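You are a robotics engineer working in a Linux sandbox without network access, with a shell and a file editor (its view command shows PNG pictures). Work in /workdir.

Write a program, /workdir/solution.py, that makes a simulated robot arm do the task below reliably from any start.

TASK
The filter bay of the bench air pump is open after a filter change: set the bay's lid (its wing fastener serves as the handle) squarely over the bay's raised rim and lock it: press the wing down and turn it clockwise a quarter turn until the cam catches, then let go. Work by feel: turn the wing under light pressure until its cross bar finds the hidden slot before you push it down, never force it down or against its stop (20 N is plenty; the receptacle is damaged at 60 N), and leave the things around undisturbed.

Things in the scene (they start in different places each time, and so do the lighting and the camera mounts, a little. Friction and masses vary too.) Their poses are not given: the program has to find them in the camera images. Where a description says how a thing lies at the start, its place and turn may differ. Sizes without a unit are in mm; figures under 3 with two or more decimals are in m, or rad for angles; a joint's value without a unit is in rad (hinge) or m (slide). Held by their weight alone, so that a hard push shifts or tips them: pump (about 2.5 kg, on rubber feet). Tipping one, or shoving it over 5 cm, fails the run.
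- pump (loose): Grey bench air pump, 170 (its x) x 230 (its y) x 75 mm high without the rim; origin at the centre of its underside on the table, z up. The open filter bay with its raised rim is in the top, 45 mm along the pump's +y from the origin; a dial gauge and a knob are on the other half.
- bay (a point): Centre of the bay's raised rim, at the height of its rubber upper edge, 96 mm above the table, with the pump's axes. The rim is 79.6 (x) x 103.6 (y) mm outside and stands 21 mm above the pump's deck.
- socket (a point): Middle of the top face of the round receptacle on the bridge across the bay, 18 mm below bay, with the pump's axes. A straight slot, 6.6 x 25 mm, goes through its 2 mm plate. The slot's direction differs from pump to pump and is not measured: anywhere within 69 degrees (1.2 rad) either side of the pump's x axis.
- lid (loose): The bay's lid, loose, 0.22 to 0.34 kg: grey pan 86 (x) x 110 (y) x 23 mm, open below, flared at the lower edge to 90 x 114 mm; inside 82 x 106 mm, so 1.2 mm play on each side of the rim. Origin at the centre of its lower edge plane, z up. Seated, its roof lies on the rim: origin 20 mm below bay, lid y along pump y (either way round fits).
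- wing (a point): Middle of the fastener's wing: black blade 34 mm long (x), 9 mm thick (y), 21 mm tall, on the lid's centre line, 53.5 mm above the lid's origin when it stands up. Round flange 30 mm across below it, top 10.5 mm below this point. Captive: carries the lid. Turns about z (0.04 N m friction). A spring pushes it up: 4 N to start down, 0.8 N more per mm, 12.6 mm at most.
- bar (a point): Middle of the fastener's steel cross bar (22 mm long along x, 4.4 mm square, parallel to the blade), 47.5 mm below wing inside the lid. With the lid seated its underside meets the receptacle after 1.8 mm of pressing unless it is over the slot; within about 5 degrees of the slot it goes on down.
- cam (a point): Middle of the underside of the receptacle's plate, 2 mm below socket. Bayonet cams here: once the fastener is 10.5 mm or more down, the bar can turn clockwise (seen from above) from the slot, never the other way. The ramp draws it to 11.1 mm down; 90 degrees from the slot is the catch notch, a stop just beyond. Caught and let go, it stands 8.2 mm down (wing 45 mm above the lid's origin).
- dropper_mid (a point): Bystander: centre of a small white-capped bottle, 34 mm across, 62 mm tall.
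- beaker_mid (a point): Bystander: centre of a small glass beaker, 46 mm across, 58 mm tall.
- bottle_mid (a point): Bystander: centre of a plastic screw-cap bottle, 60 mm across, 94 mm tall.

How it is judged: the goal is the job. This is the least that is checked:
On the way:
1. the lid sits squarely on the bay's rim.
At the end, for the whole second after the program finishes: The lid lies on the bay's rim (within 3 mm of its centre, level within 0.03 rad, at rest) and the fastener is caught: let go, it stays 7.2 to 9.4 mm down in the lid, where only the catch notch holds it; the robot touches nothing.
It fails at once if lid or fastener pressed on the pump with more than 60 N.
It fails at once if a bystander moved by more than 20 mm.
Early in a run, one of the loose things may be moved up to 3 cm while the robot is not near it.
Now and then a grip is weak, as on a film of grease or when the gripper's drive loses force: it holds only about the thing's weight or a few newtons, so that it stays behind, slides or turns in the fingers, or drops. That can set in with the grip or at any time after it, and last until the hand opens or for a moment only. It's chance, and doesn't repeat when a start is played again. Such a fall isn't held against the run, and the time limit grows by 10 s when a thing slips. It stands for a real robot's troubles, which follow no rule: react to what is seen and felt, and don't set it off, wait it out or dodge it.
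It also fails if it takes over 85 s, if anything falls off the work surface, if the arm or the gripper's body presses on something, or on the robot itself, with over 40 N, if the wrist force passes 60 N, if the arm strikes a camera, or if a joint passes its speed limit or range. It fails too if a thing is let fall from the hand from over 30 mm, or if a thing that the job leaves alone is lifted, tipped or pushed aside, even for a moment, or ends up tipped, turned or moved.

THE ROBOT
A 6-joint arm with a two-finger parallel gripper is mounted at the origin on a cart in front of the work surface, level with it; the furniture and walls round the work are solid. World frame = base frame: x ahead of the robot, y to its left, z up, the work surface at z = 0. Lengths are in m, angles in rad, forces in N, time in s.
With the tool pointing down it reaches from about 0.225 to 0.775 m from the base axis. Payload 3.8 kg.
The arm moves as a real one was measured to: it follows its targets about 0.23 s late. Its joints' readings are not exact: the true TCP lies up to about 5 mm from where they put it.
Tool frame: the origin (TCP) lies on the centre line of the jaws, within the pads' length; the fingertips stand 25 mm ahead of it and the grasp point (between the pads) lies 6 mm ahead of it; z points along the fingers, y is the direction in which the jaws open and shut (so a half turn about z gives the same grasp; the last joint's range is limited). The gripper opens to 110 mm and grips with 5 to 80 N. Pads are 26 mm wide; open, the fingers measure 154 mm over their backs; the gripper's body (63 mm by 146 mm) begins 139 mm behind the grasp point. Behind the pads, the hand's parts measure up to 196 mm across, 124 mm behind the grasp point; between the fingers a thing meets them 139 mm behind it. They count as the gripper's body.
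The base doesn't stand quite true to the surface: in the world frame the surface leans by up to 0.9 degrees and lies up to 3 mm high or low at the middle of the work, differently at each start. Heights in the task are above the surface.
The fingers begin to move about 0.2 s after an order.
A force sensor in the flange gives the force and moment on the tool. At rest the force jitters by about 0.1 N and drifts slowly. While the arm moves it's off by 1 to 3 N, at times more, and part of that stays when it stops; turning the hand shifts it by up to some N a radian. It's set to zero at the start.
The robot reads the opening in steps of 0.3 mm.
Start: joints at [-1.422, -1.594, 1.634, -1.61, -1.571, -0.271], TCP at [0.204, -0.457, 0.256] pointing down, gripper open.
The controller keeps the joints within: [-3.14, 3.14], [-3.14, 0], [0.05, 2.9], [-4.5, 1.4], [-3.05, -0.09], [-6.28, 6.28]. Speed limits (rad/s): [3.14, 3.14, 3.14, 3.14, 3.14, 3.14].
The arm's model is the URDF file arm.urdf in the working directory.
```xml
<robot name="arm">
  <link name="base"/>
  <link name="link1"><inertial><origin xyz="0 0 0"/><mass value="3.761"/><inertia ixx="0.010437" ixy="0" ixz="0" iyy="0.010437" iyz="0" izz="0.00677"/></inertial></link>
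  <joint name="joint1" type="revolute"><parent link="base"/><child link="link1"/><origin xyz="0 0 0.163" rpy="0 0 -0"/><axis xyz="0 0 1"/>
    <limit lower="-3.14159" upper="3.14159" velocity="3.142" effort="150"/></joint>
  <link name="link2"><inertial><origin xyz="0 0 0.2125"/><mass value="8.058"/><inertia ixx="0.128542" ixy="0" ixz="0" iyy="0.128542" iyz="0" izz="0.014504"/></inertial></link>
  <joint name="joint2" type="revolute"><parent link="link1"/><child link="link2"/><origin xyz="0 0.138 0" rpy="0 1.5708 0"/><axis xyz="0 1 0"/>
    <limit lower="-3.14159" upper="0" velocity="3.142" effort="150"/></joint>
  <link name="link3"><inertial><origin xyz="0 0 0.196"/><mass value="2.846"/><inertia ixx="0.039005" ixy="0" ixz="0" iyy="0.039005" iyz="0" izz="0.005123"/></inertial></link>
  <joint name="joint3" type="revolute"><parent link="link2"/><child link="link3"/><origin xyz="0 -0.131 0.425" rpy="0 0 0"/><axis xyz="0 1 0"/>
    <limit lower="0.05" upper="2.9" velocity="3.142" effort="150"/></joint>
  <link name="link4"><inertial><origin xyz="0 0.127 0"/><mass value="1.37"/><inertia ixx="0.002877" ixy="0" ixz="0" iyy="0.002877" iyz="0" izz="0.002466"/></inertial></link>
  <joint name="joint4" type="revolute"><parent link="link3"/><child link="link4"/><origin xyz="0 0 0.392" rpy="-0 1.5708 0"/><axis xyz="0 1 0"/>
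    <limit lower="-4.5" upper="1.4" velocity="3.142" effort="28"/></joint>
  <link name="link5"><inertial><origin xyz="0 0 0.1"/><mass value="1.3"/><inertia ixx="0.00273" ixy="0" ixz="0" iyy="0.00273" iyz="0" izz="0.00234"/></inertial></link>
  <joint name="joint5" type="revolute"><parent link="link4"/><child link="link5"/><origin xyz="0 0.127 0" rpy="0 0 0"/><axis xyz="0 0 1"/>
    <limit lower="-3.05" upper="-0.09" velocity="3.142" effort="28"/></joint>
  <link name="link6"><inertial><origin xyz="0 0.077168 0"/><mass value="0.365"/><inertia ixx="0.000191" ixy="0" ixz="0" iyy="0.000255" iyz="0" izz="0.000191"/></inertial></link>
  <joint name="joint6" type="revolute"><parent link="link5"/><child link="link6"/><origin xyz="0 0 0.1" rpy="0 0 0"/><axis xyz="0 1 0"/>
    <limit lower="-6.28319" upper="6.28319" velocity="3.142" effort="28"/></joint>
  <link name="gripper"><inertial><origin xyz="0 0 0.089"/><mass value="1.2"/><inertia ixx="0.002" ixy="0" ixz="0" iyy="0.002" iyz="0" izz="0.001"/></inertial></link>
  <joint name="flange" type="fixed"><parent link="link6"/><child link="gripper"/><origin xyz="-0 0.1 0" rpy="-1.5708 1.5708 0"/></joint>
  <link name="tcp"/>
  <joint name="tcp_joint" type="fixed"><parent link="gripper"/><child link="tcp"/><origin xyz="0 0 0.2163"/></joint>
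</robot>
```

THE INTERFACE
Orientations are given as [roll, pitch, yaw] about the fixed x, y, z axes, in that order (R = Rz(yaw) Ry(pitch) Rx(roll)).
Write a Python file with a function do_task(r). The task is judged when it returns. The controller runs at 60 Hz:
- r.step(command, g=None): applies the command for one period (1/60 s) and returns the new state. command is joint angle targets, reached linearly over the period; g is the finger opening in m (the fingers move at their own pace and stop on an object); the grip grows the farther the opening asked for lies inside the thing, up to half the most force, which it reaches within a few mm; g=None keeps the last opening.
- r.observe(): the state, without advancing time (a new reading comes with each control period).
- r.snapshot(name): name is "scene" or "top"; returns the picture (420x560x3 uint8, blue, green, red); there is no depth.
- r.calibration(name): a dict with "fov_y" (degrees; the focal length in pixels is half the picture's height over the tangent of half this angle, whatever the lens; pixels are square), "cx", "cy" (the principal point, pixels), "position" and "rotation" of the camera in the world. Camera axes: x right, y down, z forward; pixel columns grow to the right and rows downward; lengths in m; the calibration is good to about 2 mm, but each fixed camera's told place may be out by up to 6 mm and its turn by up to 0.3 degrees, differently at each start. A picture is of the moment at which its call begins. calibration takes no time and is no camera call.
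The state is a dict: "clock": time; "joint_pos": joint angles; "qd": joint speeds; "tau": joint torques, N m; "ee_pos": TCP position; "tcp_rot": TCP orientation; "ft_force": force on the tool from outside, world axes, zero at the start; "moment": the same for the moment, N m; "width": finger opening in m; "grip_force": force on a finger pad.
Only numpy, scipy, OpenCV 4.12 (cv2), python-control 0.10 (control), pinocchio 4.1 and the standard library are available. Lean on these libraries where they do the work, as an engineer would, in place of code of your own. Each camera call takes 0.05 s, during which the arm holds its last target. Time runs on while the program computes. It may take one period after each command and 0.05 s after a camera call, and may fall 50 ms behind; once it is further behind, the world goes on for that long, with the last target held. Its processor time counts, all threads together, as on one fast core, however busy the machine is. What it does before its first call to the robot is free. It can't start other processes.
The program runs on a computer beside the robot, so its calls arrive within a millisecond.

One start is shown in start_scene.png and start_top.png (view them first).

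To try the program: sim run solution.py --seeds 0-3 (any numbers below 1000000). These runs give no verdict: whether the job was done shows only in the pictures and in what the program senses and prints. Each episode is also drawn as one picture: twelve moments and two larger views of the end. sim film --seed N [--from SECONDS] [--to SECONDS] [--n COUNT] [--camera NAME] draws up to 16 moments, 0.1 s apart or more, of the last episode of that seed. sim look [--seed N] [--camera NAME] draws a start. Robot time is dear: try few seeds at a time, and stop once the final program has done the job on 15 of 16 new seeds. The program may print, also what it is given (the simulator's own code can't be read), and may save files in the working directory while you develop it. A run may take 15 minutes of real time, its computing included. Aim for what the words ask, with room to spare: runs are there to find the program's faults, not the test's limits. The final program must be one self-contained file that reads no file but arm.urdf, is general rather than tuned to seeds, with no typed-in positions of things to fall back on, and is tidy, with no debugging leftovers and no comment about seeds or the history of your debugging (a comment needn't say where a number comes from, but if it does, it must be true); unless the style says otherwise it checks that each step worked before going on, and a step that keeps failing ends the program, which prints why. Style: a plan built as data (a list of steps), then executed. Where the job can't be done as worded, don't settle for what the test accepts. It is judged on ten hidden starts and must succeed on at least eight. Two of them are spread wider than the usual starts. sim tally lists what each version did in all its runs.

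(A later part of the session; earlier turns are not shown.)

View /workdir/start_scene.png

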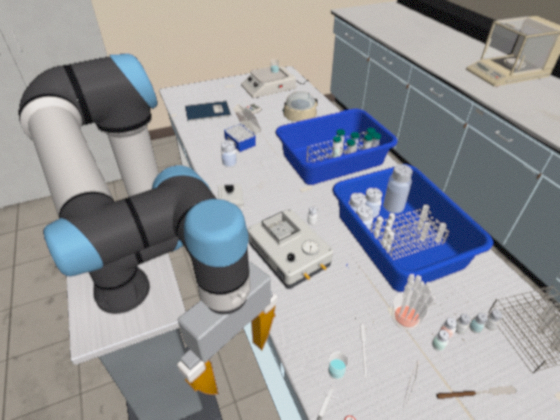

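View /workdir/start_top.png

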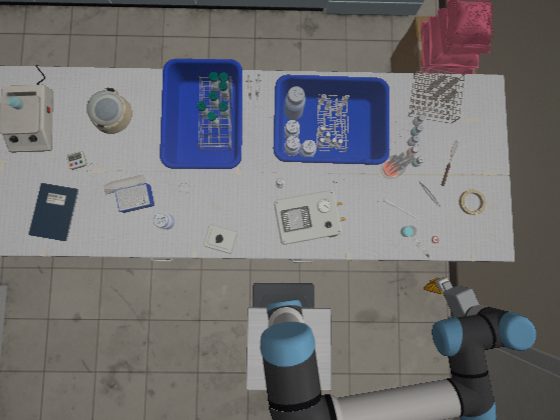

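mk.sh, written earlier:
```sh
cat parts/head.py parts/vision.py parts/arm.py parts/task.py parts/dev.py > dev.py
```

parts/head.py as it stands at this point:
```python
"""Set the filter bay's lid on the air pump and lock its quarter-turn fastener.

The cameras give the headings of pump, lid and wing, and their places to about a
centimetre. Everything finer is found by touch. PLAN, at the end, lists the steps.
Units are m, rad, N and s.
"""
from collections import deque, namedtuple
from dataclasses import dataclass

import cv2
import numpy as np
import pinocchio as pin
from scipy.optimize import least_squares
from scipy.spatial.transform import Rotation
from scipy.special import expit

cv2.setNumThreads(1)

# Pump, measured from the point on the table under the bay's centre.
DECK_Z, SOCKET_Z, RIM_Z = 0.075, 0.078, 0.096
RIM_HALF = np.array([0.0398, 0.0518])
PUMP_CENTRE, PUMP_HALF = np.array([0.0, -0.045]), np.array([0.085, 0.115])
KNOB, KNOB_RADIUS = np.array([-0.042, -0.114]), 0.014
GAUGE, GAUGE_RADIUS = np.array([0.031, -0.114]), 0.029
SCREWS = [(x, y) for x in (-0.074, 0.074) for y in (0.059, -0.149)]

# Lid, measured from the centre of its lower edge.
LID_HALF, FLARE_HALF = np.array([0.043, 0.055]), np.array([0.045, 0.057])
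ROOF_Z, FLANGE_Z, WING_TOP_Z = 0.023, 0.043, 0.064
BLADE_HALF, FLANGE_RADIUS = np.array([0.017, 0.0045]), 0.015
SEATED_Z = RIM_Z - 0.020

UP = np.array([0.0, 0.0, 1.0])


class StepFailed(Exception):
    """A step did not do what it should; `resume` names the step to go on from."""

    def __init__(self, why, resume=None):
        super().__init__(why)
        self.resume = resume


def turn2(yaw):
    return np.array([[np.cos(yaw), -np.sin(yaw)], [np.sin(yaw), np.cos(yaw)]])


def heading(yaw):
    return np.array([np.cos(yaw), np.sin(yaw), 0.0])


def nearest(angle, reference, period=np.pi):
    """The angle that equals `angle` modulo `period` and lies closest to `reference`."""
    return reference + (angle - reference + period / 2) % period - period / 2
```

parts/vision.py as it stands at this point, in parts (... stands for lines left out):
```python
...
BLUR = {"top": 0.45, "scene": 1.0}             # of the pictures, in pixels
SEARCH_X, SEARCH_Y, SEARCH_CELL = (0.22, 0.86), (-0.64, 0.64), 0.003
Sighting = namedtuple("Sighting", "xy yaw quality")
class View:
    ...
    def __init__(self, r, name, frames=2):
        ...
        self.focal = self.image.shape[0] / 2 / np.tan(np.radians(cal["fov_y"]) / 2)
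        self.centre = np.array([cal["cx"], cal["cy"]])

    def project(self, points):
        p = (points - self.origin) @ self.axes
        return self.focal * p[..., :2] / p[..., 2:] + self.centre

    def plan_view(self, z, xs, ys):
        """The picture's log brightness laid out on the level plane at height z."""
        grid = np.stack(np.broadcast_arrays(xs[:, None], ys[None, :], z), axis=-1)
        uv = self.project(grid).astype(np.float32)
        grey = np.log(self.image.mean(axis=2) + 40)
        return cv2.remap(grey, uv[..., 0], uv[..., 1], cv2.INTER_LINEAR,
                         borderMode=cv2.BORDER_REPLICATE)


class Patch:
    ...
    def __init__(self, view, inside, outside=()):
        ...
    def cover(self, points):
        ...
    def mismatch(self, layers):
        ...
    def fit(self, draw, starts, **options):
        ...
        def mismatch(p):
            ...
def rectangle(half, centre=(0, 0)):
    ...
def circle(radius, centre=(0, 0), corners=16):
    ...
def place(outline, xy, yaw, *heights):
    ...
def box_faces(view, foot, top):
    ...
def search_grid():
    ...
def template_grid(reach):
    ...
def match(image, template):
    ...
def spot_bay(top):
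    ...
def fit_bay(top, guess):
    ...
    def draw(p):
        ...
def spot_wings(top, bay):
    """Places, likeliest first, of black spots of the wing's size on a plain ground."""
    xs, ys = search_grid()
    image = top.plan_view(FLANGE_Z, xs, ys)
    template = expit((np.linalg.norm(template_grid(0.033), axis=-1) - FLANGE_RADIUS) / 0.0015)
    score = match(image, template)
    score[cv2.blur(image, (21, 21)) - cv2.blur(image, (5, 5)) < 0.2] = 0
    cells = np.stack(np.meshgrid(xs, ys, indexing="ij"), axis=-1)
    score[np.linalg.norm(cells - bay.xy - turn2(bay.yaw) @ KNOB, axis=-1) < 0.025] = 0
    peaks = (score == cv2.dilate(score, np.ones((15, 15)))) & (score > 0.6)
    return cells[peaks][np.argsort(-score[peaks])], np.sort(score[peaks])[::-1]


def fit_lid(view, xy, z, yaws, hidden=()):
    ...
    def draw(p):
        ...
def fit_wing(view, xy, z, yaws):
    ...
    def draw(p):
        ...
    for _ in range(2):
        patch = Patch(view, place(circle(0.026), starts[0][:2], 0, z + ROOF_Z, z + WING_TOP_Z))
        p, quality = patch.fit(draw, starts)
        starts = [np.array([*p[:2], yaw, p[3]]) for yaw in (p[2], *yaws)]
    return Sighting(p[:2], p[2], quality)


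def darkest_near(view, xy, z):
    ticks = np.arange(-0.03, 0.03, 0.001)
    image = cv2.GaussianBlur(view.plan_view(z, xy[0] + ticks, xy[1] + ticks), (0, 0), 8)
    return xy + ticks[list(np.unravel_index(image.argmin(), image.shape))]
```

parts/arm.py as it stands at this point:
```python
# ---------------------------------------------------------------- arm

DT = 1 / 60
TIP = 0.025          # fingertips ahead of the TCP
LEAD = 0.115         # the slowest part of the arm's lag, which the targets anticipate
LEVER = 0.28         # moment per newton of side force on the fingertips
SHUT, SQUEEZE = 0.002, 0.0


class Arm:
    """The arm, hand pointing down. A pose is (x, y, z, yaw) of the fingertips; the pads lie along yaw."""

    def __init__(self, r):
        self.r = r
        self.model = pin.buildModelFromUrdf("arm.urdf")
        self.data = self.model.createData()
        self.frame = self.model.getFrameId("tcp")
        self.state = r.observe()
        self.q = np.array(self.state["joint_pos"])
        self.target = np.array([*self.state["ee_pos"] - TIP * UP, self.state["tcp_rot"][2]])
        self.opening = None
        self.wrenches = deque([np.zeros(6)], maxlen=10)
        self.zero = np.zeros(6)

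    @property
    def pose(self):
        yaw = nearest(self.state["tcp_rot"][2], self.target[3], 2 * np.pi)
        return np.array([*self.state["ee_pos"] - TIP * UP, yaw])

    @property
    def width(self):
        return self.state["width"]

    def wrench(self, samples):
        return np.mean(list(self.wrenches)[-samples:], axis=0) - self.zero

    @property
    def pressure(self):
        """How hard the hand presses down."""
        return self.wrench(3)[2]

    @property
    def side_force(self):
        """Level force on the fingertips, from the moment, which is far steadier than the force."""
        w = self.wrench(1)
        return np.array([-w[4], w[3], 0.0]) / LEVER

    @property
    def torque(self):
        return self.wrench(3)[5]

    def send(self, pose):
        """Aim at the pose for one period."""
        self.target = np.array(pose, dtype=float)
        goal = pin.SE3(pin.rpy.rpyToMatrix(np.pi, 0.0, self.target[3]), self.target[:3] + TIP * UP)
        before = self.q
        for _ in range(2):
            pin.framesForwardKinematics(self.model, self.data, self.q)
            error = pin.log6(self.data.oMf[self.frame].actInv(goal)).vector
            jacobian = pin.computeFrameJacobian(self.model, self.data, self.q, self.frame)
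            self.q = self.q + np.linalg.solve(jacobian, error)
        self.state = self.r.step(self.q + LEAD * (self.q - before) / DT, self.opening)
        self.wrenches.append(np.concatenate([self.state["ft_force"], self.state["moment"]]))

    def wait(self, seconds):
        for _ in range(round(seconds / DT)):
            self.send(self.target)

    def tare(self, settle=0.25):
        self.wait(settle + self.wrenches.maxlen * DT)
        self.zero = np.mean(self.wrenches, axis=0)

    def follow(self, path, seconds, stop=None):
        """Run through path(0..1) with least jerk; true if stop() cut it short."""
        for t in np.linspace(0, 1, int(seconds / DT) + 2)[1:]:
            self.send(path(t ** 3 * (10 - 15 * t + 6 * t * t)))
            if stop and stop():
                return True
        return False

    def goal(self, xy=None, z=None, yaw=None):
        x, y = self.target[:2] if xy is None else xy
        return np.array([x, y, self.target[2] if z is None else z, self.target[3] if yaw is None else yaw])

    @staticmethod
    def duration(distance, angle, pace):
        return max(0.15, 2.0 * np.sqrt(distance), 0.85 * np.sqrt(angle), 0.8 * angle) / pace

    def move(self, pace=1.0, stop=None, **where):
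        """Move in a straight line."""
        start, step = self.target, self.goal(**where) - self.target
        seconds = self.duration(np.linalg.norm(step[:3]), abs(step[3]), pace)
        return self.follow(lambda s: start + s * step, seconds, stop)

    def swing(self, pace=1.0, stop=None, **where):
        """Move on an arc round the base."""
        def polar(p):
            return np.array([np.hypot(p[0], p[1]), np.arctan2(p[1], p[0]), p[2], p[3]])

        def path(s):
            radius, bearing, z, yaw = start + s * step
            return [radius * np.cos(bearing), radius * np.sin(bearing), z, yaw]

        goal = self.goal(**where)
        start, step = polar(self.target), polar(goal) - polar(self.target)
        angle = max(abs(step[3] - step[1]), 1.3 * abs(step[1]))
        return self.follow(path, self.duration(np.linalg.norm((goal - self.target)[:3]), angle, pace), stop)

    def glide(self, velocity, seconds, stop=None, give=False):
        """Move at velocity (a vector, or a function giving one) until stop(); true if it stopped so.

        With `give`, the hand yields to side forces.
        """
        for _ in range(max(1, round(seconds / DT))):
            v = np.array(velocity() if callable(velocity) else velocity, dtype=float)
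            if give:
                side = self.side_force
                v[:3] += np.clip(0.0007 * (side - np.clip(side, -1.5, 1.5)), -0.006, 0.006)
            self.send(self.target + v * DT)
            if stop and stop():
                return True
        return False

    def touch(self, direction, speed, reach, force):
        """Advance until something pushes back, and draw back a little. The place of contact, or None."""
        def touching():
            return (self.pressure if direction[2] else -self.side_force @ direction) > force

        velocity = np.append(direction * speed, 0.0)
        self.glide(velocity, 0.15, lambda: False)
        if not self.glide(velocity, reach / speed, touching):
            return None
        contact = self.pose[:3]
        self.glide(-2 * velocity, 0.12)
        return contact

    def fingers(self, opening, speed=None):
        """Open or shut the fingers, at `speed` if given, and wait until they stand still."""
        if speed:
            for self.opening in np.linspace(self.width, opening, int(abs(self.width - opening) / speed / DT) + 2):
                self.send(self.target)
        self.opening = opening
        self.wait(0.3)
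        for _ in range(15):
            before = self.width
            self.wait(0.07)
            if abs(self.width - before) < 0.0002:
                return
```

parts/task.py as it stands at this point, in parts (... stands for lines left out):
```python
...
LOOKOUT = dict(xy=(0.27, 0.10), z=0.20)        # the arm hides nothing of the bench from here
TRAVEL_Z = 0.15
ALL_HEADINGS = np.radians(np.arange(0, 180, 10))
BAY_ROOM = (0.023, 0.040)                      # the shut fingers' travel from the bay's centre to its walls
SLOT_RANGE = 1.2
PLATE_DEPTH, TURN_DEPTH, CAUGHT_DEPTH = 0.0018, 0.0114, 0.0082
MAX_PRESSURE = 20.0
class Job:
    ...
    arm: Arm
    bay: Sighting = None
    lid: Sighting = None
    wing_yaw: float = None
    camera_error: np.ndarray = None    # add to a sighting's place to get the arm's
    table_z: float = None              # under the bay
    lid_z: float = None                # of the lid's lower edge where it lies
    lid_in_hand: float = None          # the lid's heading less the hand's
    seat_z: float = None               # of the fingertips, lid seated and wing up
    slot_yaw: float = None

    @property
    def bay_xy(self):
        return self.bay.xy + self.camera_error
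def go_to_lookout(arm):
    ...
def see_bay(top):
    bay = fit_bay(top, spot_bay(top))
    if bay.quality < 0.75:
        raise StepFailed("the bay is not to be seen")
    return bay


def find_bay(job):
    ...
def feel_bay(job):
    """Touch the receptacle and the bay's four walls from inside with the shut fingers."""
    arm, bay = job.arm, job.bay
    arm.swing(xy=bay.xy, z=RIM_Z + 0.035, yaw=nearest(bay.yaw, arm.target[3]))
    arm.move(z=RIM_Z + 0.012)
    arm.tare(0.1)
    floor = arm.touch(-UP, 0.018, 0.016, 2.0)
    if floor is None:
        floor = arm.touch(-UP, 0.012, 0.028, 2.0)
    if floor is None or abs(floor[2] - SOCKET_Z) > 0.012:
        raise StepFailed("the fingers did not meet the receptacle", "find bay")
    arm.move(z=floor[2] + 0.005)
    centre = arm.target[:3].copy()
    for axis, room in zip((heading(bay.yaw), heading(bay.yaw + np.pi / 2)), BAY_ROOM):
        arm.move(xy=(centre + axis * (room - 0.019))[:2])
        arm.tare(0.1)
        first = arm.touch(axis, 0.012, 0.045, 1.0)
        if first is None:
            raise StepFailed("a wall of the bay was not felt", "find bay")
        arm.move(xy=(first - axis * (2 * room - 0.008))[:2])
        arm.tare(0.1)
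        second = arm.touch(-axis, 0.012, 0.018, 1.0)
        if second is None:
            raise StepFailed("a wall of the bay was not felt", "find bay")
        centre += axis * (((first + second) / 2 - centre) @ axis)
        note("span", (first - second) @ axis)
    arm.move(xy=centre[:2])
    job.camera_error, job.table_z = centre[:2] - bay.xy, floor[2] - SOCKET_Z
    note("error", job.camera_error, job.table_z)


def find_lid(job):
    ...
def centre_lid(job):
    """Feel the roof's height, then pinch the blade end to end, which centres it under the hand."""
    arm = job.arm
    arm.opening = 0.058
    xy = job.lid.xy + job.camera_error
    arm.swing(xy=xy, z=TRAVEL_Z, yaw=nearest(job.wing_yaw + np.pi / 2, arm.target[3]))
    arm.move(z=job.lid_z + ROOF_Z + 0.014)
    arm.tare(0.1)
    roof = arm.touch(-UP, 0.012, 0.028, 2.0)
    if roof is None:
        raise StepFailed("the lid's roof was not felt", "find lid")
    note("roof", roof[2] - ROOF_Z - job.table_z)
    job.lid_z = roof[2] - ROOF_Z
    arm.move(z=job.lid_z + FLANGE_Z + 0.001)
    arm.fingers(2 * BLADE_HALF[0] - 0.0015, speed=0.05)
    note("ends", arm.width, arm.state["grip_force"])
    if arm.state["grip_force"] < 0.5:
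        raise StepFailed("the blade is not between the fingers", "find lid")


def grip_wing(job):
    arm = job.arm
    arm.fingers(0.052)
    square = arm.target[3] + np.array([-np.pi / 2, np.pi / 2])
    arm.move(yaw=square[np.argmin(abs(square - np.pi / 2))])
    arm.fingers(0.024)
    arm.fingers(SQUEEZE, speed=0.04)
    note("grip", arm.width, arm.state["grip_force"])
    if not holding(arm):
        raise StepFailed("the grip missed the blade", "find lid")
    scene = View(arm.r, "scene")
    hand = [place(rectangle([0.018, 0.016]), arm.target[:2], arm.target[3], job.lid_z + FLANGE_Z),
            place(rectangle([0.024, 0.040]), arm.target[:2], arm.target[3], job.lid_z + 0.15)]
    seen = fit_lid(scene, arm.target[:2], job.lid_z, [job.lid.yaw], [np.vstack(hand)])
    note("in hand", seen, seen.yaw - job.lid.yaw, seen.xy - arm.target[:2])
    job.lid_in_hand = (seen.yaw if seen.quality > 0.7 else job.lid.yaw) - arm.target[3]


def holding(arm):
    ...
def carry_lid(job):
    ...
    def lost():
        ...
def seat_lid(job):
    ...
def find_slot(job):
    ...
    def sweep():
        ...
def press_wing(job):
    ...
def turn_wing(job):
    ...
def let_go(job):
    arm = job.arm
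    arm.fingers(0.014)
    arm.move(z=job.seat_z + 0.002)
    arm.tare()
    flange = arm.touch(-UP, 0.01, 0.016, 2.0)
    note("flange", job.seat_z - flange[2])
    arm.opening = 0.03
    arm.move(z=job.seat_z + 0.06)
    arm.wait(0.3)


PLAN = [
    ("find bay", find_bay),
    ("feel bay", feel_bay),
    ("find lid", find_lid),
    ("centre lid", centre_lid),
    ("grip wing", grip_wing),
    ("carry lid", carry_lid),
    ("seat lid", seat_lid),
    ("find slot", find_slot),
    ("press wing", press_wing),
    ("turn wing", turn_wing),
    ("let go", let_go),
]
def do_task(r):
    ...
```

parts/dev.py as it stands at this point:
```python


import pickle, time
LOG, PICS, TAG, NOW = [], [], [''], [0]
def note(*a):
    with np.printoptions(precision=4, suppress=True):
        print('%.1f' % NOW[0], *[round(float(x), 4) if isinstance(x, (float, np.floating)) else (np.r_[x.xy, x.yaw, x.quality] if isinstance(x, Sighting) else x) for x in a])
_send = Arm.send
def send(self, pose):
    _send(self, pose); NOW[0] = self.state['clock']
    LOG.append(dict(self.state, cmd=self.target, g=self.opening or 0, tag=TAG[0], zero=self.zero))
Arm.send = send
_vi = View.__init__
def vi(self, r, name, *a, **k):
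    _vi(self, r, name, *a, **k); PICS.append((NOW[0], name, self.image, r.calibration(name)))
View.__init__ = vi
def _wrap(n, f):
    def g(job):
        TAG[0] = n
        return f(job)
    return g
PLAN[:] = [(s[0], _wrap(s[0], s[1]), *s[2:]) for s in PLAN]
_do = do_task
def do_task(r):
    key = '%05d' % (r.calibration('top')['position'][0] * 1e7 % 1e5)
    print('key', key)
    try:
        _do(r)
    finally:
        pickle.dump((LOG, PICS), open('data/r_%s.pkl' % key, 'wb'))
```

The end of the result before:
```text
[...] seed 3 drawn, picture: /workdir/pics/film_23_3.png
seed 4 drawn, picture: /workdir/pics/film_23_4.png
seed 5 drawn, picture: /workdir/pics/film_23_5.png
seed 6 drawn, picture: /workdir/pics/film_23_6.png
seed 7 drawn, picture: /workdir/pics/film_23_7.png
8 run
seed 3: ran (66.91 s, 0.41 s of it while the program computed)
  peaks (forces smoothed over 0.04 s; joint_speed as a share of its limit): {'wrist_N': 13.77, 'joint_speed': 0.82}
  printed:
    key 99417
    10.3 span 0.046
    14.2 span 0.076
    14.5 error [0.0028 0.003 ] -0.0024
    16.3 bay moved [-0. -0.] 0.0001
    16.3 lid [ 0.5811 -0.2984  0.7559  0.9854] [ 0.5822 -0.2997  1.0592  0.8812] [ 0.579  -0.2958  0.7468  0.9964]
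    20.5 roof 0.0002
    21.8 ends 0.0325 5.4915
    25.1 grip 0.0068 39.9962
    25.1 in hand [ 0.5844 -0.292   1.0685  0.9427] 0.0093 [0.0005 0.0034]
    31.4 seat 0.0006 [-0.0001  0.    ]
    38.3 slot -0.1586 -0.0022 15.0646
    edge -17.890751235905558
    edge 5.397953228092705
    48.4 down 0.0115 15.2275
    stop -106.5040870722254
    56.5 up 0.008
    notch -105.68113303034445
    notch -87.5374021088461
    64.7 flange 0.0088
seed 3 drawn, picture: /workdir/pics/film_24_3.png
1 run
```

```bash
cd /workdir; cat parts/head.py parts/vision.py parts/arm.py > e2.py; cat >> e2.py <<'E'
def do_task(r):
    a=Arm(r); out=[]
    def look():
        top=View(r,'top',1); b=spot_bay(top); w=spot_wings(top,b)[0][0]
        out.append((round(r.observe()['clock'],1),*np.round(np.r_[b.xy,w]*1e3).astype(int).tolist()))
    for i in range(8): look(); a.wait(.4)
    a.swing(xy=(.27,.1),z=.2)
    for i in range(4): look(); a.wait(.4)
    print(out)
E
sim run e2.py --seeds 0-3 | grep -v -e peaks -e printed
```

```text
seed 0: ran (8.32 s, 0.05 s of it while the program computed)
    [(0.1, 544, -160, 595, 311), (0.6, 544, -160, 595, 311), (1.0, 544, -160, 595, 311), (1.4, 544, -160, 595, 311), (1.9, 544, -160, 595, 311), (2.4, 544, -160, 595, 311), (2.8, 544, -160, 595, 311), (3.2, 544, -160, 595, 311), (5.3, 544, -160, 595, 311), (5.7, 544, -160, 595, 311), (6.2, 544, -160, 595, 311), (6.6, 544, -160, 604, 323)]
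seed 1: ran (8.32 s, 0.05 s of it while the program computed)
    [(0.1, 490, 191, 508, -196), (0.6, 490, 191, 508, -196), (1.0, 490, 191, 508, -196), (1.4, 490, 191, 508, -196), (1.9, 490, 191, 508, -196), (2.4, 490, 191, 508, -196), (2.8, 490, 191, 508, -196), (3.2, 490, 191, 508, -196), (5.3, 490, 191, 508, -196), (5.7, 490, 191, 508, -196), (6.2, 490, 191, 508, -196), (6.6, 490, 191, 508, -196)]
seed 2: ran (8.32 s, 0.06 s of it while the program computed)
    [(0.1, 484, -40, 580, 164), (0.6, 484, -40, 580, 164), (1.0, 484, -40, 580, 164), (1.5, 484, -40, 580, 164), (1.9, 484, -40, 580, 164), (2.4, 484, -40, 580, 164), (2.8, 484, -40, 580, 164), (3.3, 484, -40, 580, 164), (5.3, 496, -10, 580, 164), (5.7, 496, -13, 580, 164), (6.2, 496, -13, 580, 164), (6.6, 496, -13, 580, 164)]
seed 3: ran (8.32 s, 0.05 s of it while the program computed)
    [(0.1, 448, 173, 601, -298), (0.6, 448, 173, 601, -298), (1.0, 448, 173, 601, -298), (1.4, 448, 173, 601, -298), (1.9, 448, 173, 601, -298), (2.4, 448, 173, 601, -298), (2.8, 448, 173, 601, -298), (3.2, 448, 173, 601, -298), (5.3, 448, 173, 601, -298), (5.7, 448, 173, 601, -298), (6.2, 448, 173, 601, -298), (6.6, 448, 173, 601, -298)]
seed 0 drawn, picture: /workdir/pics/film_28_0.png
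seed 1 drawn, picture: /workdir/pics/film_28_1.png
seed 2 drawn, picture: /workdir/pics/film_28_2.png
seed 3 drawn, picture: /workdir/pics/film_28_3.png
4 run
```

```bash
cd /workdir; python3 - <<'E'
s=open('parts/head.py').read()
s=s.replace('''    """A step did not do what it should; `resume` names the step to go on from."""

    def __init__(self, why, resume=None):
        super().__init__(why)
        self.resume = resume''','''    """A step did not do what it should; `remedy` names an entry of REMEDIES."""

    def __init__(self, why, remedy="start over"):
        super().__init__(why)
        self.remedy = remedy''')
s=s.replace("from collections import deque, namedtuple","from collections import Counter, deque, namedtuple")
open('parts/head.py','w').write(s)

s=open('parts/vision.py').read()
s=s.replace('''    def plan_view(self, z, xs, ys):''','''    def along_ray(self, xy, z, other_z):
        """The place at height other_z that is seen behind (or before) the place xy at height z."""
        return self.origin[:2] + (xy - self.origin[:2]) * (self.origin[2] - other_z) / (self.origin[2] - z)

    def plan_view(self, z, xs, ys):''')
s=s[:s.index('def darkest_near')]+'''def blackness(view):
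    """How much each pixel looks like the middle of a small black thing."""
    value = np.log(view.image.max(axis=2) + 40)
    return cv2.GaussianBlur(value, (0, 0), 6) - cv2.GaussianBlur(value, (0, 0), 2)


def blackest(view, points):
    uv = np.round(view.project(points)).astype(int)
    uv = np.clip(uv, 0, np.array(view.image.shape[1::-1]) - 1)
    return points[blackness(view)[uv[:, 1], uv[:, 0]].argmax()]


'''
s=s.replace("return cells[peaks][np.argsort(-score[peaks])], np.sort(score[peaks])[::-1]","return cells[peaks][np.argsort(-score[peaks])]")
open('parts/vision.py','w').write(s)

s=open('parts/arm.py').read()
s=s.replace('''        self.zero = np.zeros(6)

''','''        self.zero = np.zeros(6)
        self.start_yaw = self.target[3]
        self.moment_bias = 0j

''',1)
s=s.replace('''        self.wrenches.append(np.concatenate([self.state["ft_force"], self.state["moment"]]))
''','''        bias = self.moment_bias * self.turned()
        self.wrenches.append(np.concatenate([self.state["ft_force"],
                                             self.state["moment"] - np.array([bias.real, bias.imag, 0])]))

    def turned(self):
        return np.exp(1j * self.pose[3]) - np.exp(1j * self.start_yaw)

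    def learn_bias(self):
        """The sensor's bias turns with the hand; one free reading at a new yaw gives it."""
        self.tare(0.1)
        if abs(self.turned()) > 0.5:
            self.moment_bias += complex(*self.zero[3:5]) / self.turned()
''')
s=s.replace('''    def tare(self, settle=0.25):
        self.wait(settle + self.wrenches.maxlen * DT)
        self.zero = np.mean(self.wrenches, axis=0)''','''    def tare(self, settle=0.2, load=0.0):
        """Zero the sensor. A load now hanging from the hand will not count as pressure once set down."""
        self.wait(settle + self.wrenches.maxlen * DT)
        self.zero = np.mean(self.wrenches, axis=0) + [0, 0, load, 0, 0, 0]''')
s=s.replace("0.85 * np.sqrt(angle), 0.8 * angle)","1.0 * np.sqrt(angle), 0.95 * angle)")
s=s.replace("        self.glide(velocity, 0.15, lambda: False)\n","")
s=s.replace("max(0.15, 2.0","max(0.2, 2.0")
open('parts/arm.py','w').write(s)
E
cat > parts/task.py <<'E'
# ---------------------------------------------------------------- the job

LOOKOUT = dict(xy=(0.27, 0.10), z=0.20, yaw=np.pi)     # the arm hides nothing of the work from here
TRAVEL_Z = 0.17
ALL_HEADINGS = np.radians(np.arange(0, 180, 10))
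BAY_ROOM = (0.023, 0.038)      # travel of the shut fingers from the bay's centre to its walls
LID_WEIGHT = 2.75
SLOT_RANGE = 1.2
PLATE_DEPTH, TURN_DEPTH, CAUGHT_DEPTH = 0.0018, 0.0115, 0.0082     # of the wing in the lid
LIGHT_PRESSURE, MAX_PRESSURE = 10.0, 18.0
MAX_TRIES = 4


@dataclass
class Job:
    """What is known so far. Sightings are as the top camera has them, the rest as the arm has it."""
    arm: Arm
    bay: Sighting = None
    lid: Sighting = None
    wing_yaw: float = None
    camera_error: np.ndarray = None    # the arm's place of a thing less the top camera's
    scene_error: np.ndarray = None     # the scene camera's place of a thing less the top camera's
    table_z: float = None              # under the bay
    lid_z: float = None                # of the lid's lower edge, where it lies
    lid_home: np.ndarray = None        # x, y, z, yaw of the lid where it first lay: a free spot
    lid_in_hand: float = 0.0           # the lid's heading less the hand's
    wing_up_z: float = None            # of the fingertips as they hold the wing up on the seated lid
    slot_yaw: float = None

    @property
    def bay_xy(self):
        return self.bay.xy + self.camera_error

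    @property
    def seated_flange_z(self):
        return self.table_z + SEATED_Z + FLANGE_Z


def holding(arm):
    """The blade lies flat between the pads."""
    return 0.005 < arm.width < 0.0105


def jam_watch(arm):
    """A test for a sudden rise of torque against a clockwise turn; slow drift of the sensor is let pass."""
    level = arm.torque

    def jammed():
        nonlocal level
        level += (arm.torque - level) * DT / 0.6
        return arm.torque - level > 0.16

    return jammed


def go_to_lookout(arm):
    if arm.target[2] < TRAVEL_Z:
        arm.move(z=TRAVEL_Z)
    arm.swing(**LOOKOUT)
    arm.wait(0.1)


def moved_bay(job, top):
    """The bay's new sighting if it is plainly seen somewhere else, or None."""
    bay = fit_bay(top, spot_bay(top))
    shifted = np.linalg.norm(bay.xy - job.bay.xy) > 0.0015 or abs(bay.yaw - job.bay.yaw) > 0.015
    note("bay moved", bay.xy - job.bay.xy, bay.yaw - job.bay.yaw, bay.quality)
    return bay if shifted and bay.quality > job.bay.quality - 0.05 else None


def find_bay(job):
    go_to_lookout(job.arm)
    job.arm.opening = SHUT
    job.arm.learn_bias()
    top = View(job.arm.r, "top")
    job.bay = fit_bay(top, spot_bay(top))
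    if job.bay.quality < 0.75:
        raise StepFailed("the bay is not to be seen")


def feel_bay(job):
    """Touch the receptacle and, from inside, the bay's four walls with the shut fingers."""
    arm, bay = job.arm, job.bay
    arm.opening = SHUT
    arm.swing(xy=bay.xy, z=RIM_Z + 0.045, yaw=nearest(bay.yaw, np.pi))
    arm.move(z=RIM_Z + 0.012)
    arm.tare()
    floor = arm.touch(-UP, 0.018, 0.018, 2.0)
    if floor is None:
        floor = arm.touch(-UP, 0.012, 0.028, 2.0)
    if floor is None or abs(floor[2] - SOCKET_Z) > 0.013:
        raise StepFailed("the fingers did not meet the receptacle")
    arm.move(z=floor[2] + 0.006)

    def feel_wall(start, direction, reach):
        bumped = arm.move(xy=start[:2], pace=0.8, stop=lambda: np.linalg.norm(arm.side_force) > 4.0)
        if bumped:
            arm.move(xy=centre[:2])
            raise StepFailed("the bay is not where it was seen")
        arm.tare(0.15)
        contact = arm.touch(direction, 0.012, reach, 1.0)
        if contact is None:
            raise StepFailed("a wall of the bay was not felt")
        return contact

    centre = arm.target[:3].copy()
    for axis, room in zip((heading(bay.yaw), heading(bay.yaw + np.pi / 2)), BAY_ROOM):
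        first = feel_wall(centre + axis * (room - 0.019), axis, 0.045)
        second = feel_wall(first - axis * (2 * room - 0.007), -axis, 0.014)
        centre += axis * (((first + second) / 2 - centre) @ axis)
        note("span", (first - second) @ axis)
    arm.move(xy=centre[:2])
    if np.linalg.norm(centre[:2] - floor[:2]) > 0.010:
        arm.tare()
        floor = arm.touch(-UP, 0.012, 0.012, 2.0)
        if floor is None:
            raise StepFailed("the fingers did not meet the receptacle")
    job.camera_error, job.table_z = centre[:2] - bay.xy, floor[2] - SOCKET_Z
    note("error", job.camera_error, job.table_z)


def see_lid(top, xy, z):
    """Sightings of wing and lid for a black spot seen at xy, were the lid's lower edge at height z."""
    wing = fit_wing(top, top.along_ray(xy, FLANGE_Z, z + FLANGE_Z), z, ALL_HEADINGS)
    return wing, fit_lid(top, wing.xy, z, ALL_HEADINGS)


def find_lid(job):
    arm = job.arm
    go_to_lookout(arm)
    top, scene = View(arm.r, "top"), View(arm.r, "scene")
    bay = moved_bay(job, top)
    if bay:
        job.bay = bay
        if job.lid_home is None:
            raise StepFailed("the pump was moved", "feel bay again")
    seen = [(xy, *see_lid(top, xy, 0.0)) for xy in spot_wings(top, job.bay)[:3]]
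    note("spots", [(round(w.quality, 3), round(l.quality, 2)) for _, w, l in seen])
    seen = [(xy, wing, lid) for xy, wing, lid in seen if wing.quality > 0.9 and lid.quality > 0.3]
    if not seen:
        raise StepFailed("the lid's wing is not to be seen", "look again")
    xy, wing, lid = max(seen, key=lambda s: 5 * s[1].quality + s[2].quality)

    z = 0.0
    if job.scene_error is None:
        ticks = np.arange(-0.024, 0.025, 0.002)
        near = place(np.stack(np.meshgrid(ticks, ticks), axis=-1).reshape(-1, 2), wing.xy, 0, FLANGE_Z)
    else:
        near = np.array([[*top.along_ray(wing.xy, FLANGE_Z, h) + job.scene_error, h]
                         for h in FLANGE_Z + np.arange(-0.01, 0.11, 0.002)])
        z = blackest(scene, near)[2] - FLANGE_Z
        note("height", z)
        if z > 0.012:
            wing, lid = see_lid(top, xy, z)
        else:
            z = 0.0
    side = fit_wing(scene, blackest(scene, near)[:2], z, ALL_HEADINGS)
    note("lid", wing, lid, side)
    gap = nearest(side.yaw - wing.yaw, 0.0)
    job.wing_yaw = wing.yaw + (0.6 * gap if side.quality > 0.97 and abs(gap) < 0.3 else 0.0)
    job.lid, job.lid_z = lid._replace(xy=wing.xy), job.table_z + z
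    if job.scene_error is None and side.quality > 0.9:
        job.scene_error = side.xy - wing.xy
    if job.lid_home is None:
        job.lid_home = np.array([*wing.xy + job.camera_error, job.lid_z, lid.yaw])
    elif z > 0 or np.linalg.norm(lid.xy - wing.xy) > 0.005:
        raise StepFailed("the lid does not lie flat on the table", "fetch lid")


def lower_round_wing(job, yaw, height):
    """Bring the open fingers down on either side of the wing, to `height` above the lid's lower edge."""
    arm = job.arm
    arm.opening = 0.058
    arm.swing(xy=job.lid.xy + job.camera_error, z=max(TRAVEL_Z, job.lid_z + 0.1), yaw=yaw)
    arm.move(z=job.lid_z + WING_TOP_Z + 0.012)
    arm.tare()
    return arm.touch(-UP, 0.03, WING_TOP_Z + 0.012 - height, 2.5)


def centre_lid(job):
    """Feel the roof's height, then close on the blade's two ends, which slides it under the hand's axis."""
    arm = job.arm
    if lower_round_wing(job, nearest(job.wing_yaw + np.pi / 2, np.pi), ROOF_Z + 0.014) is not None:
        raise StepFailed("the fingers met something above the lid's roof", "look again")
    roof = arm.touch(-UP, 0.012, 0.028, 2.0)
    if roof is None:
        raise StepFailed("the lid's roof was not felt", "look again")
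    note("roof", roof[2] - ROOF_Z - job.table_z)
    job.lid_z = roof[2] - ROOF_Z
    arm.move(z=job.lid_z + FLANGE_Z + 0.002)
    arm.fingers(2 * BLADE_HALF[0] - 0.0015, speed=0.05)
    force = arm.state["grip_force"]
    note("ends", arm.width, force)
    arm.fingers(0.052)
    if force < 0.3:
        raise StepFailed("the blade is not between the fingers", "look again")


def grip_wing(job):
    arm = job.arm
    arm.move(yaw=nearest(arm.target[3] + np.pi / 2, np.pi))
    arm.fingers(0.022, speed=0.08)
    arm.move(z=job.lid_z + FLANGE_Z + 0.0004)
    arm.fingers(SQUEEZE, speed=0.04)
    note("grip", arm.width, arm.state["grip_force"])
    if not holding(arm):
        raise StepFailed("the grip missed the blade", "look again")


def check_headings(job):
    """Closing the fingers may have turned the lid a little, and the pump may have been moved."""
    arm = job.arm
    xy, yaw = arm.target[:2], arm.target[3]
    hand = np.vstack([place(rectangle([0.018, 0.016]), xy, yaw, job.lid_z + FLANGE_Z),
                      place(rectangle([0.024, 0.040]), xy, yaw, job.lid_z + 0.15)])
    if job.scene_error is not None:
        xy = xy - job.camera_error + job.scene_error
    lid = fit_lid(View(arm.r, "scene"), xy, 0.0, [job.lid.yaw], [hand - UP * job.lid_z + np.append(xy - arm.target[:2], 0)])
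    note("in hand", lid, lid.yaw - job.lid.yaw, lid.xy - xy)
    trusted = lid.quality > 0.7 and abs(lid.yaw - job.lid.yaw) < 0.25
    job.lid_in_hand = (lid.yaw if trusted else job.lid.yaw) - yaw
    job.bay = moved_bay(job, View(arm.r, "top", frames=1)) or job.bay


def carry(job, xy, z, yaw):
    """Take the lid up to fingertip height z and across."""
    arm = job.arm

    def lost():
        return not holding(arm)

    if arm.move(z=z, pace=0.7, stop=lost) or arm.move(xy=xy, yaw=yaw, pace=0.7, stop=lost):
        arm.wait(0.3)
        raise StepFailed("the lid slipped from the fingers", "look again")


def carry_lid(job):
    carry(job, job.bay_xy, job.seated_flange_z + 0.045, nearest(job.bay.yaw - job.lid_in_hand, np.pi))


def seat_lid(job):
    """Lower the lid over the rim, yielding sideways, until the wing's spring starts to give."""
    arm = job.arm

    def landed():
        return arm.pressure > 2.5 or not holding(arm)

    arm.tare(load=LID_WEIGHT)
    arm.glide([0, 0, -0.025, 0], 0.020 / 0.025, landed)
    for speed, depth in ((0.012, 0.004), (0.005, -0.004)):
        if not landed():
            arm.glide([0, 0, -speed, 0], (arm.target[2] - job.seated_flange_z - depth) / speed, landed, give=True)
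    gap = arm.pose[2] - job.seated_flange_z
    note("seat", gap, arm.target[:2] - job.bay_xy)
    if not holding(arm):
        raise StepFailed("the lid slipped from the fingers over the bay", "regrip")
    if gap > 0.014:
        raise StepFailed("the lid came down on top of the rim", "put lid back")
    if abs(gap) > 0.0025:
        raise StepFailed("the lid stopped off its seat", "regrip")


def find_slot(job):
    """Turn the wing clockwise under light pressure until the cross bar sinks into the slot."""
    arm = job.arm
    middle = nearest(job.bay.yaw, arm.target[3] if job.slot_yaw is None else np.pi)
    first = middle + SLOT_RANGE + 0.25 if job.slot_yaw is None else job.slot_yaw + 0.35
    last = middle - SLOT_RANGE - 0.15
    job.slot_yaw = None
    if arm.move(yaw=first, stop=lambda: not holding(arm)):
        raise StepFailed("the wing turned in the fingers", "regrip")
    arm.wait(0.15)
    if not arm.glide([0, 0, -0.003, 0], 2.0, lambda: arm.pressure > LIGHT_PRESSURE - 1.5):
        raise StepFailed("the cross bar did not meet the receptacle", "regrip")
    arm.wait(0.15)
    plate_z = arm.pose[2]
    jammed = jam_watch(arm)

    def sweep():
        excess = arm.pressure - LIGHT_PRESSURE
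        return [0, 0, np.clip(0.0005 * excess, -0.003, 0.003), -0.4 * np.clip(1.75 + excess / 2, 0, 1)]

    def sunk():
        return arm.pose[2] < plate_z - 0.0012

    arm.glide(sweep, 12.0, lambda: sunk() or arm.target[3] < last or jammed() or not holding(arm), give=True)
    note("slot", arm.pose[3] - middle, plate_z - job.seated_flange_z, arm.pose[2] - plate_z)
    if not sunk() or not holding(arm):
        raise StepFailed("the cross bar did not find the slot", "regrip")
    job.slot_yaw = arm.pose[3] - 0.08
    job.wing_up_z = plate_z + PLATE_DEPTH
    arm.move(yaw=job.slot_yaw)


def press_wing(job):
    arm = job.arm
    goal = job.wing_up_z - TURN_DEPTH
    arm.glide([0, 0, -0.006, 0], 3.0,
              lambda: arm.pose[2] < goal + 0.0007 or arm.pressure > MAX_PRESSURE, give=True)
    arm.wait(0.2)
    note("down", job.wing_up_z - arm.pose[2], arm.pressure)
    if arm.pose[2] > goal + 0.0008:
        raise StepFailed("the wing did not go down", "regrip")


def turn_wing(job):
    """A quarter turn clockwise from the slot, or less if the stop is felt."""
    arm = job.arm
    notch = job.slot_yaw - np.pi / 2
    jammed = jam_watch(arm)
    stopped = False
    for speed, until in ((0.6, notch + 0.2), (0.25, notch - 0.02)):
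        if not stopped and arm.target[3] > until:
            stopped = arm.glide([0, 0, 0, -speed], (arm.target[3] - until) / speed,
                                lambda: jammed() or not holding(arm), give=True)
    note("turned", stopped, np.degrees(job.slot_yaw - arm.target[3]))
    if not holding(arm):
        raise StepFailed("the wing turned in the fingers", "regrip")
    if stopped:
        arm.move(yaw=arm.pose[3] + 0.08)
        if arm.target[3] > notch + 0.6:
            raise StepFailed("the wing would not turn", "regrip")


def feel_wing_depth(job):
    """Let the wing rise, let go, and touch its flange: how far down it stands, or None if it is not there."""
    arm = job.arm
    if arm.pressure > 2.0:
        arm.glide([0, 0, 0.005, 0], 3.0, lambda: arm.pressure < 3.0)
    arm.fingers(0.019)
    arm.move(z=max(arm.target[2] + 0.002, job.seated_flange_z - 0.004), pace=0.5)
    arm.tare()
    flange = arm.touch(-UP, 0.010, arm.target[2] - job.seated_flange_z + 0.014, 2.0)
    note("flange", None if flange is None else job.seated_flange_z - flange[2])
    return None if flange is None else job.seated_flange_z - flange[2]


def check_catch(job):
    depth = feel_wing_depth(job)
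    if depth is None or abs(depth - CAUGHT_DEPTH) > 0.0014:
        job.slot_yaw -= 0.1
        raise StepFailed("the cam has not caught", "regrip")


def withdraw(job):
    job.arm.fingers(0.04)
    job.arm.move(z=max(job.arm.target[2] + 0.03, TRAVEL_Z))
    job.arm.wait(0.2)


def regrip(job):
    """Take a fresh hold of the wing over the bay. Returns the step that its depth calls for."""
    arm = job.arm
    depth = feel_wing_depth(job)
    if depth is None or depth < -0.0025:
        raise StepFailed("the lid does not sit on the rim", "look again")
    if job.slot_yaw is not None and abs(depth - CAUGHT_DEPTH) < 0.0014:
        return "withdraw"
    arm.move(z=job.seated_flange_z - depth + 0.0004)
    arm.fingers(SQUEEZE, speed=0.04)
    if not holding(arm):
        raise StepFailed("the grip missed the blade", "regrip")
    job.wing_up_z = job.seated_flange_z + 0.0004
    return "press wing" if job.slot_yaw is not None and depth > CAUGHT_DEPTH else "find slot"


def grip_fallen_lid(job):
    """Take the wing of a lid that may lie askew or on the pump."""
    arm = job.arm
    if lower_round_wing(job, nearest(job.wing_yaw, np.pi), FLANGE_Z + 0.002) is not None:
        arm.move(z=arm.target[2] + 0.002)
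    arm.fingers(SQUEEZE, speed=0.05)
    if not holding(arm):
        raise StepFailed("the grip missed the blade", "look again")
    job.lid_in_hand = job.lid.yaw - arm.target[3]


def put_lid_back(job):
    arm = job.arm
    x, y, z, yaw = job.lid_home
    carry(job, (x, y), job.seated_flange_z + 0.06, nearest(yaw - job.lid_in_hand, np.pi))
    arm.move(z=z + FLANGE_Z + 0.035, pace=0.8, stop=lambda: not holding(arm))
    arm.tare(load=LID_WEIGHT)
    arm.glide([0, 0, -0.02, 0], 0.045 / 0.02, lambda: arm.pressure > 2.5 or not holding(arm))
    job.slot_yaw = None


# ---------------------------------------------------------------- the plan

PLAN = [
    ("find bay", find_bay),
    ("feel bay", feel_bay),
    ("find lid", find_lid),
    ("centre lid", centre_lid),
    ("grip wing", grip_wing),
    ("check headings", check_headings),
    ("carry lid", carry_lid),
    ("seat lid", seat_lid),
    ("find slot", find_slot),
    ("press wing", press_wing),
    ("turn wing", turn_wing),
    ("check catch", check_catch),
    ("withdraw", withdraw),
]

# Remedy: (extra steps, the step of PLAN to go on from unless an extra step names another).
REMEDIES = {
    "start over": ([], "find bay"),
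    "feel bay again": ([], "feel bay"),
    "look again": ([("let go", withdraw)], "find lid"),
    "regrip": ([("regrip", regrip)], "find slot"),
    "put lid back": ([("put lid back", put_lid_back), ("let go", withdraw)], "find lid"),
    "fetch lid": ([("grip fallen lid", grip_fallen_lid), ("put lid back", put_lid_back),
                   ("let go", withdraw)], "find lid"),
}


def plan_from(name):
    return PLAN[[step_name for step_name, _ in PLAN].index(name):]


def do_task(r):
    job, steps, failures = Job(Arm(r)), list(PLAN), Counter()
    while steps:
        name, action = steps.pop(0)
        try:
            next_step = action(job)
            if next_step:
                steps = plan_from(next_step)
        except StepFailed as failure:
            failures[name] += 1
            if failures[name] >= MAX_TRIES:
                print(f"Giving up: '{name}' failed {MAX_TRIES} times; last: {failure}.")
                return
            print(f"{job.arm.state['clock']:.1f} s: '{name}' failed: {failure}; remedy: {failure.remedy}.")
            extra, resume = REMEDIES[failure.remedy]
            steps = extra + plan_from(resume)
    print("The lid is on the rim and its fastener has caught.")
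E
python3 - <<'E'
s=open('parts/dev.py').read()
s=s.replace("_do = do_task","for _k,(_e,_r) in list(REMEDIES.items()): REMEDIES[_k]=([(n,_wrap(n,f)) for n,f in _e],_r)\n_do = do_task")
open('parts/dev.py','w').write(s)
E
sh mk.sh; sim run dev.py --seeds 2-9
```

```text
seed 2: ran (67.84 s, 0.82 s of it while the program computed)
  peaks (forces smoothed over 0.04 s; joint_speed as a share of its limit): {'wrist_N': 12.85, 'joint_speed': 0.69}
  printed:
    key 19679
    11.4 span 0.0461
    17.3 span 0.0728
    18.4 error [0.0062 0.0223] -0.0009
    20.2 bay moved [0.0095 0.0269] 0.0001 0.9292
    20.2 s: 'find lid' failed: the pump was moved; remedy: feel bay again.
    28.5 span 0.046
    32.6 span 0.0776
    33.0 error [-0.0033 -0.0047] -0.0004
    34.8 bay moved [-0. -0.] 0.0001 0.9292
    34.8 spots [(np.float64(0.984), np.float64(0.86)), (np.float64(0.667), np.float64(0.15)), (np.float64(0.811), np.float64(0.04))]
    34.8 lid [0.5798 0.1653 0.3658 0.9836] [0.5807 0.1669 0.2415 0.8626] [0.5732 0.1724 0.3858 0.9961]
    40.0 roof 0.0018
    41.2 ends 0.0325 5.2569
    45.2 grip 0.0068 40.0328
    45.2 in hand [0.5724 0.1742 0.2122 0.4981] -0.0294 [-0.0008  0.0018]
    45.2 bay moved [ 0.0103 -0.0002] -0.0842 0.3082
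    51.5 seat 0.0004 [-0.  0.]
    57.2 slot 0.2605 -0.0016 -0.0012
    59.2 down 0.0115 13.1696
    62.3 turned False 91.148
    65.2 flange 0.008
    The lid is on the rim and its fastener has caught.
seed 3: ran (53.38 s, 0.7 s of it while the program computed)
  peaks (forces smoothed over 0.04 s; joint_speed as a share of its limit): {'wrist_N': 12.87, 'joint_speed': 0.62}
  printed:
    key 99417
    11.1 span 0.046
    15.8 span 0.0772
    16.2 error [0.0028 0.003 ] -0.0024
    17.8 bay moved [ 0. -0.] -0.0001 0.9344
    17.8 spots [(np.float64(0.986), np.float64(0.88)), (np.float64(0.557), np.float64(0.08)), (np.float64(0.542), np.float64(-0.01))]
    17.8 lid [ 0.5811 -0.2984  0.7553  0.9858] [ 0.5822 -0.2997  1.0592  0.8813] [ 0.579  -0.2958  0.7465  0.9964]
    23.5 roof 0.0002
    24.8 ends 0.0325 5.2439
    28.8 grip 0.0068 40.0207
    28.8 in hand [ 0.5835 -0.2932  1.0684  0.9251] 0.0093 [0.0045 0.0026]
    28.8 bay moved [ 0. -0.] 0.0 0.9345
    35.7 seat 0.001 [-0.  0.]
    42.9 slot -0.1502 -0.0012 -0.0012
    44.8 down 0.0114 12.8703
    48.0 turned False 91.148
    50.8 flange 0.0076
    The lid is on the rim and its fastener has caught.
seed 4: ran (50.36 s, 0.66 s of it while the program computed)
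  peaks (forces smoothed over 0.04 s; joint_speed as a share of its limit): {'wrist_N': 12.89, 'joint_speed': 0.61}
  printed:
    key 35526
    11.2 span 0.0461
    15.1 span 0.0775
    16.6 error [ 0.0067 -0.0083] 0.0036
    18.6 bay moved [-0. -0.] 0.0001 0.953
    18.6 spots [(np.float64(0.985), np.float64(0.91)), (np.float64(0.55), np.float64(-0.03)), (np.float64(0.785), np.float64(0.02))]
    18.6 lid [0.5225 0.2841 2.834  0.9848] [0.5222 0.2847 2.7091 0.9126] [0.5209 0.2838 2.7135 0.9934]
    24.0 roof -0.0006
    25.2 ends 0.0325 5.289
    29.2 grip 0.0068 40.0723
    29.2 in hand [0.5216 0.2805 2.7106 0.9604] 0.0015 [ 0.0007 -0.0032]
    29.2 bay moved [-0.  0.] 0.0001 0.9522
    36.0 seat 0.0004 [-0. -0.]
    39.8 slot 1.0621 -0.0016 -0.0012
    41.8 down 0.0115 12.9976
    44.9 turned False 91.148
    47.8 flange 0.008
    The lid is on the rim and its fastener has caught.
seed 5: ran (51.32 s, 0.63 s of it while the program computed)
  peaks (forces smoothed over 0.04 s; joint_speed as a share of its limit): {'wrist_N': 12.79, 'joint_speed': 0.61}
  printed:
    key 51088
    10.9 span 0.0461
    15.2 span 0.0772
    15.6 error [ 0.0034 -0.0024] 0.0022
    17.4 bay moved [0. 0.] -0.0 0.9595
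    17.4 spots [(np.float64(0.991), np.float64(0.92)), (np.float64(0.595), np.float64(-0.01)), (np.float64(0.573), np.float64(0.01))]
    17.4 lid [ 0.5885 -0.2192  2.0675  0.9905] [ 0.5896 -0.2198  1.6702  0.9158] [ 0.5858 -0.2237  2.0378  0.9922]
    23.5 roof -0.0058
    24.8 ends 0.0325 5.2139
    28.8 grip 0.0068 40.0115
    28.8 in hand [ 0.5878 -0.2197  1.6585  0.9365] -0.0117 [0.002  0.0039]
    28.8 bay moved [ 0. -0.] 0.0 0.9591
    35.7 seat 0.0009 [-0.  0.]
    40.8 slot 0.4737 -0.0014 -0.0012
    42.8 down 0.0114 12.6141
    45.9 turned False 91.148
    48.7 flange 0.0078
    The lid is on the rim and its fastener has caught.
seed 6: ran (54.12 s, 0.65 s of it while the program computed)
  peaks (forces smoothed over 0.04 s; joint_speed as a share of its limit): {'wrist_N': 12.87, 'joint_speed': 0.61}
  printed:
    key 77496
    10.7 span 0.0462
    15.0 span 0.0774
    15.4 error [ 0.0016 -0.0028] 0.0028
    17.2 bay moved [ 0. -0.] -0.0001 0.9658
    17.2 spots [(np.float64(0.99), np.float64(0.9)), (np.float64(0.544), np.float64(0.01)), (np.float64(0.777), np.float64(0.03))]
    17.2 lid [0.5261 0.2614 1.8125 0.9896] [0.5266 0.2623 2.1415 0.9049] [0.531  0.2768 1.8336 0.9959]
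    22.5 roof 0.0008
    23.7 ends 0.0325 5.2622
    27.7 grip 0.0068 40.0481
    27.7 in hand [0.5282 0.2759 2.1332 0.9623] -0.0083 [-0.0028 -0.0009]
    27.7 bay moved [ 0. -0.] 0.0 0.9655
    34.3 seat 0.0005 [ 0. -0.]
    43.6 slot -0.9844 -0.0015 -0.0012
    45.5 down 0.0115 12.8112
    48.7 turned False 91.148
    51.5 flange 0.008
    The lid is on the rim and its fastener has caught.
seed 7: ran (68.01 s, 0.74 s of it while the program computed)
  peaks (forces smoothed over 0.04 s; joint_speed as a share of its limit): {'wrist_N': 12.7, 'joint_speed': 0.61}
  printed:
    key 04203
    10.7 span 0.0462
    15.1 span 0.0774
    15.5 error [ 0.0039 -0.0016] 0.0034
    17.2 bay moved [0.0226 0.0084] 0.0024 0.9532
    17.2 s: 'find lid' failed: the pump was moved; remedy: feel bay again.
    25.8 span 0.0462
    30.1 span 0.0774
    30.5 error [ 0.0041 -0.002 ] 0.0038
    32.2 bay moved [-0.0001 -0.    ] 0.0003 0.9537
    32.2 spots [(np.float64(0.987), np.float64(0.94)), (np.float64(0.545), np.float64(-0.06)), (np.float64(0.595), np.float64(0.03))]
    32.2 lid [ 0.5726 -0.1894  0.6263  0.987 ] [ 0.573  -0.1905  0.6597  0.9353] [ 0.5708 -0.1902  0.6234  0.9853]
    38.1 roof -0.0042
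    39.4 ends 0.0325 5.2381
    43.4 grip 0.0068 40.0245
    43.4 in hand [ 0.5744 -0.1873  0.6472  0.9346] -0.0126 [0.0037 0.0028]
    43.4 bay moved [-0.0001 -0.0001] 0.0004 0.9539
    50.1 seat 0.0007 [-0.  0.]
    57.5 slot -0.3548 -0.0014 -0.0012
    59.4 down 0.0114 12.7787
    62.6 turned False 91.148
    65.4 flange 0.0078
    The lid is on the rim and its fastener has caught.
seed 8: ran (52.93 s, 0.62 s of it while the program computed)
  peaks (forces smoothed over 0.04 s; joint_speed as a share of its limit): {'wrist_N': 12.89, 'joint_speed': 0.61}
  printed:
    key 23121
    10.9 span 0.0462
    15.4 span 0.0772
    15.8 error [ 0.0022 -0.0002] 0.0006
    17.6 bay moved [ 0. -0.] -0.0 0.9504
    17.6 spots [(np.float64(0.987), np.float64(0.89)), (np.float64(0.524), np.float64(-0.1)), (np.float64(0.748), np.float64(0.05))]
    17.6 lid [0.5412 0.2067 0.8459 0.987 ] [0.5412 0.2074 0.8551 0.8919] [0.5463 0.2041 0.8203 0.9931]
    22.9 roof -0.0006
    24.2 ends 0.0325 5.2906
    28.2 grip 0.0068 40.1502
    28.2 in hand [0.5455 0.2033 0.8569 0.9402] 0.0017 [-0.0008 -0.0008]
    28.2 bay moved [-0.      0.0004] -0.0022 0.7514
    34.7 seat 0.0005 [-0.  0.]
    42.4 slot -0.5122 -0.0014 -0.0012
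    44.4 down 0.0115 13.2404
    47.5 turned False 91.148
    50.3 flange 0.0078
    The lid is on the rim and its fastener has caught.
seed 9: ran (51.66 s, 0.59 s of it while the program computed)
  peaks (forces smoothed over 0.04 s; joint_speed as a share of its limit): {'wrist_N': 12.8, 'joint_speed': 0.65}
  printed:
    key 58227
    10.7 span 0.046
    15.0 span 0.0774
    15.4 error [-0.0026 -0.0028] -0.0012
    17.3 bay moved [ 0. -0.] 0.0 0.9598
    17.3 spots [(np.float64(0.986), np.float64(0.87)), (np.float64(0.627), np.float64(-0.02))]
    17.3 lid [ 0.5967 -0.0538  1.4868  0.9865] [ 0.597  -0.0537  1.5616  0.8689] [ 0.5891 -0.0497  1.4464  0.9863]
    22.6 roof 0.001
    23.9 ends 0.0325 5.2396
    27.9 grip 0.0068 40.0574
    27.9 in hand [ 0.5905 -0.0472  1.5232  0.9028] -0.0384 [0.0015 0.0025]
    27.9 bay moved [ 0. -0.] 0.0 0.9599
    34.7 seat 0.0006 [-0. -0.]
    41.1 slot 0.0733 -0.0014 -0.0012
    43.0 down 0.0114 13.3035
    46.2 turned False 91.148
    49.0 flange 0.0078
    The lid is on the rim and its fastener has caught.
seed 2 drawn, picture: /workdir/pics/film_36_2.png
seed 3 drawn, picture: /workdir/pics/film_36_3.png
seed 4 drawn, picture: /workdir/pics/film_36_4.png
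seed 5 drawn, picture: /workdir/pics/film_36_5.png
seed 6 drawn, picture: /workdir/pics/film_36_6.png
seed 7 drawn, picture: /workdir/pics/film_36_7.png
seed 8 drawn, picture: /workdir/pics/film_36_8.png
seed 9 drawn, picture: /workdir/pics/film_36_9.png
8 run
```

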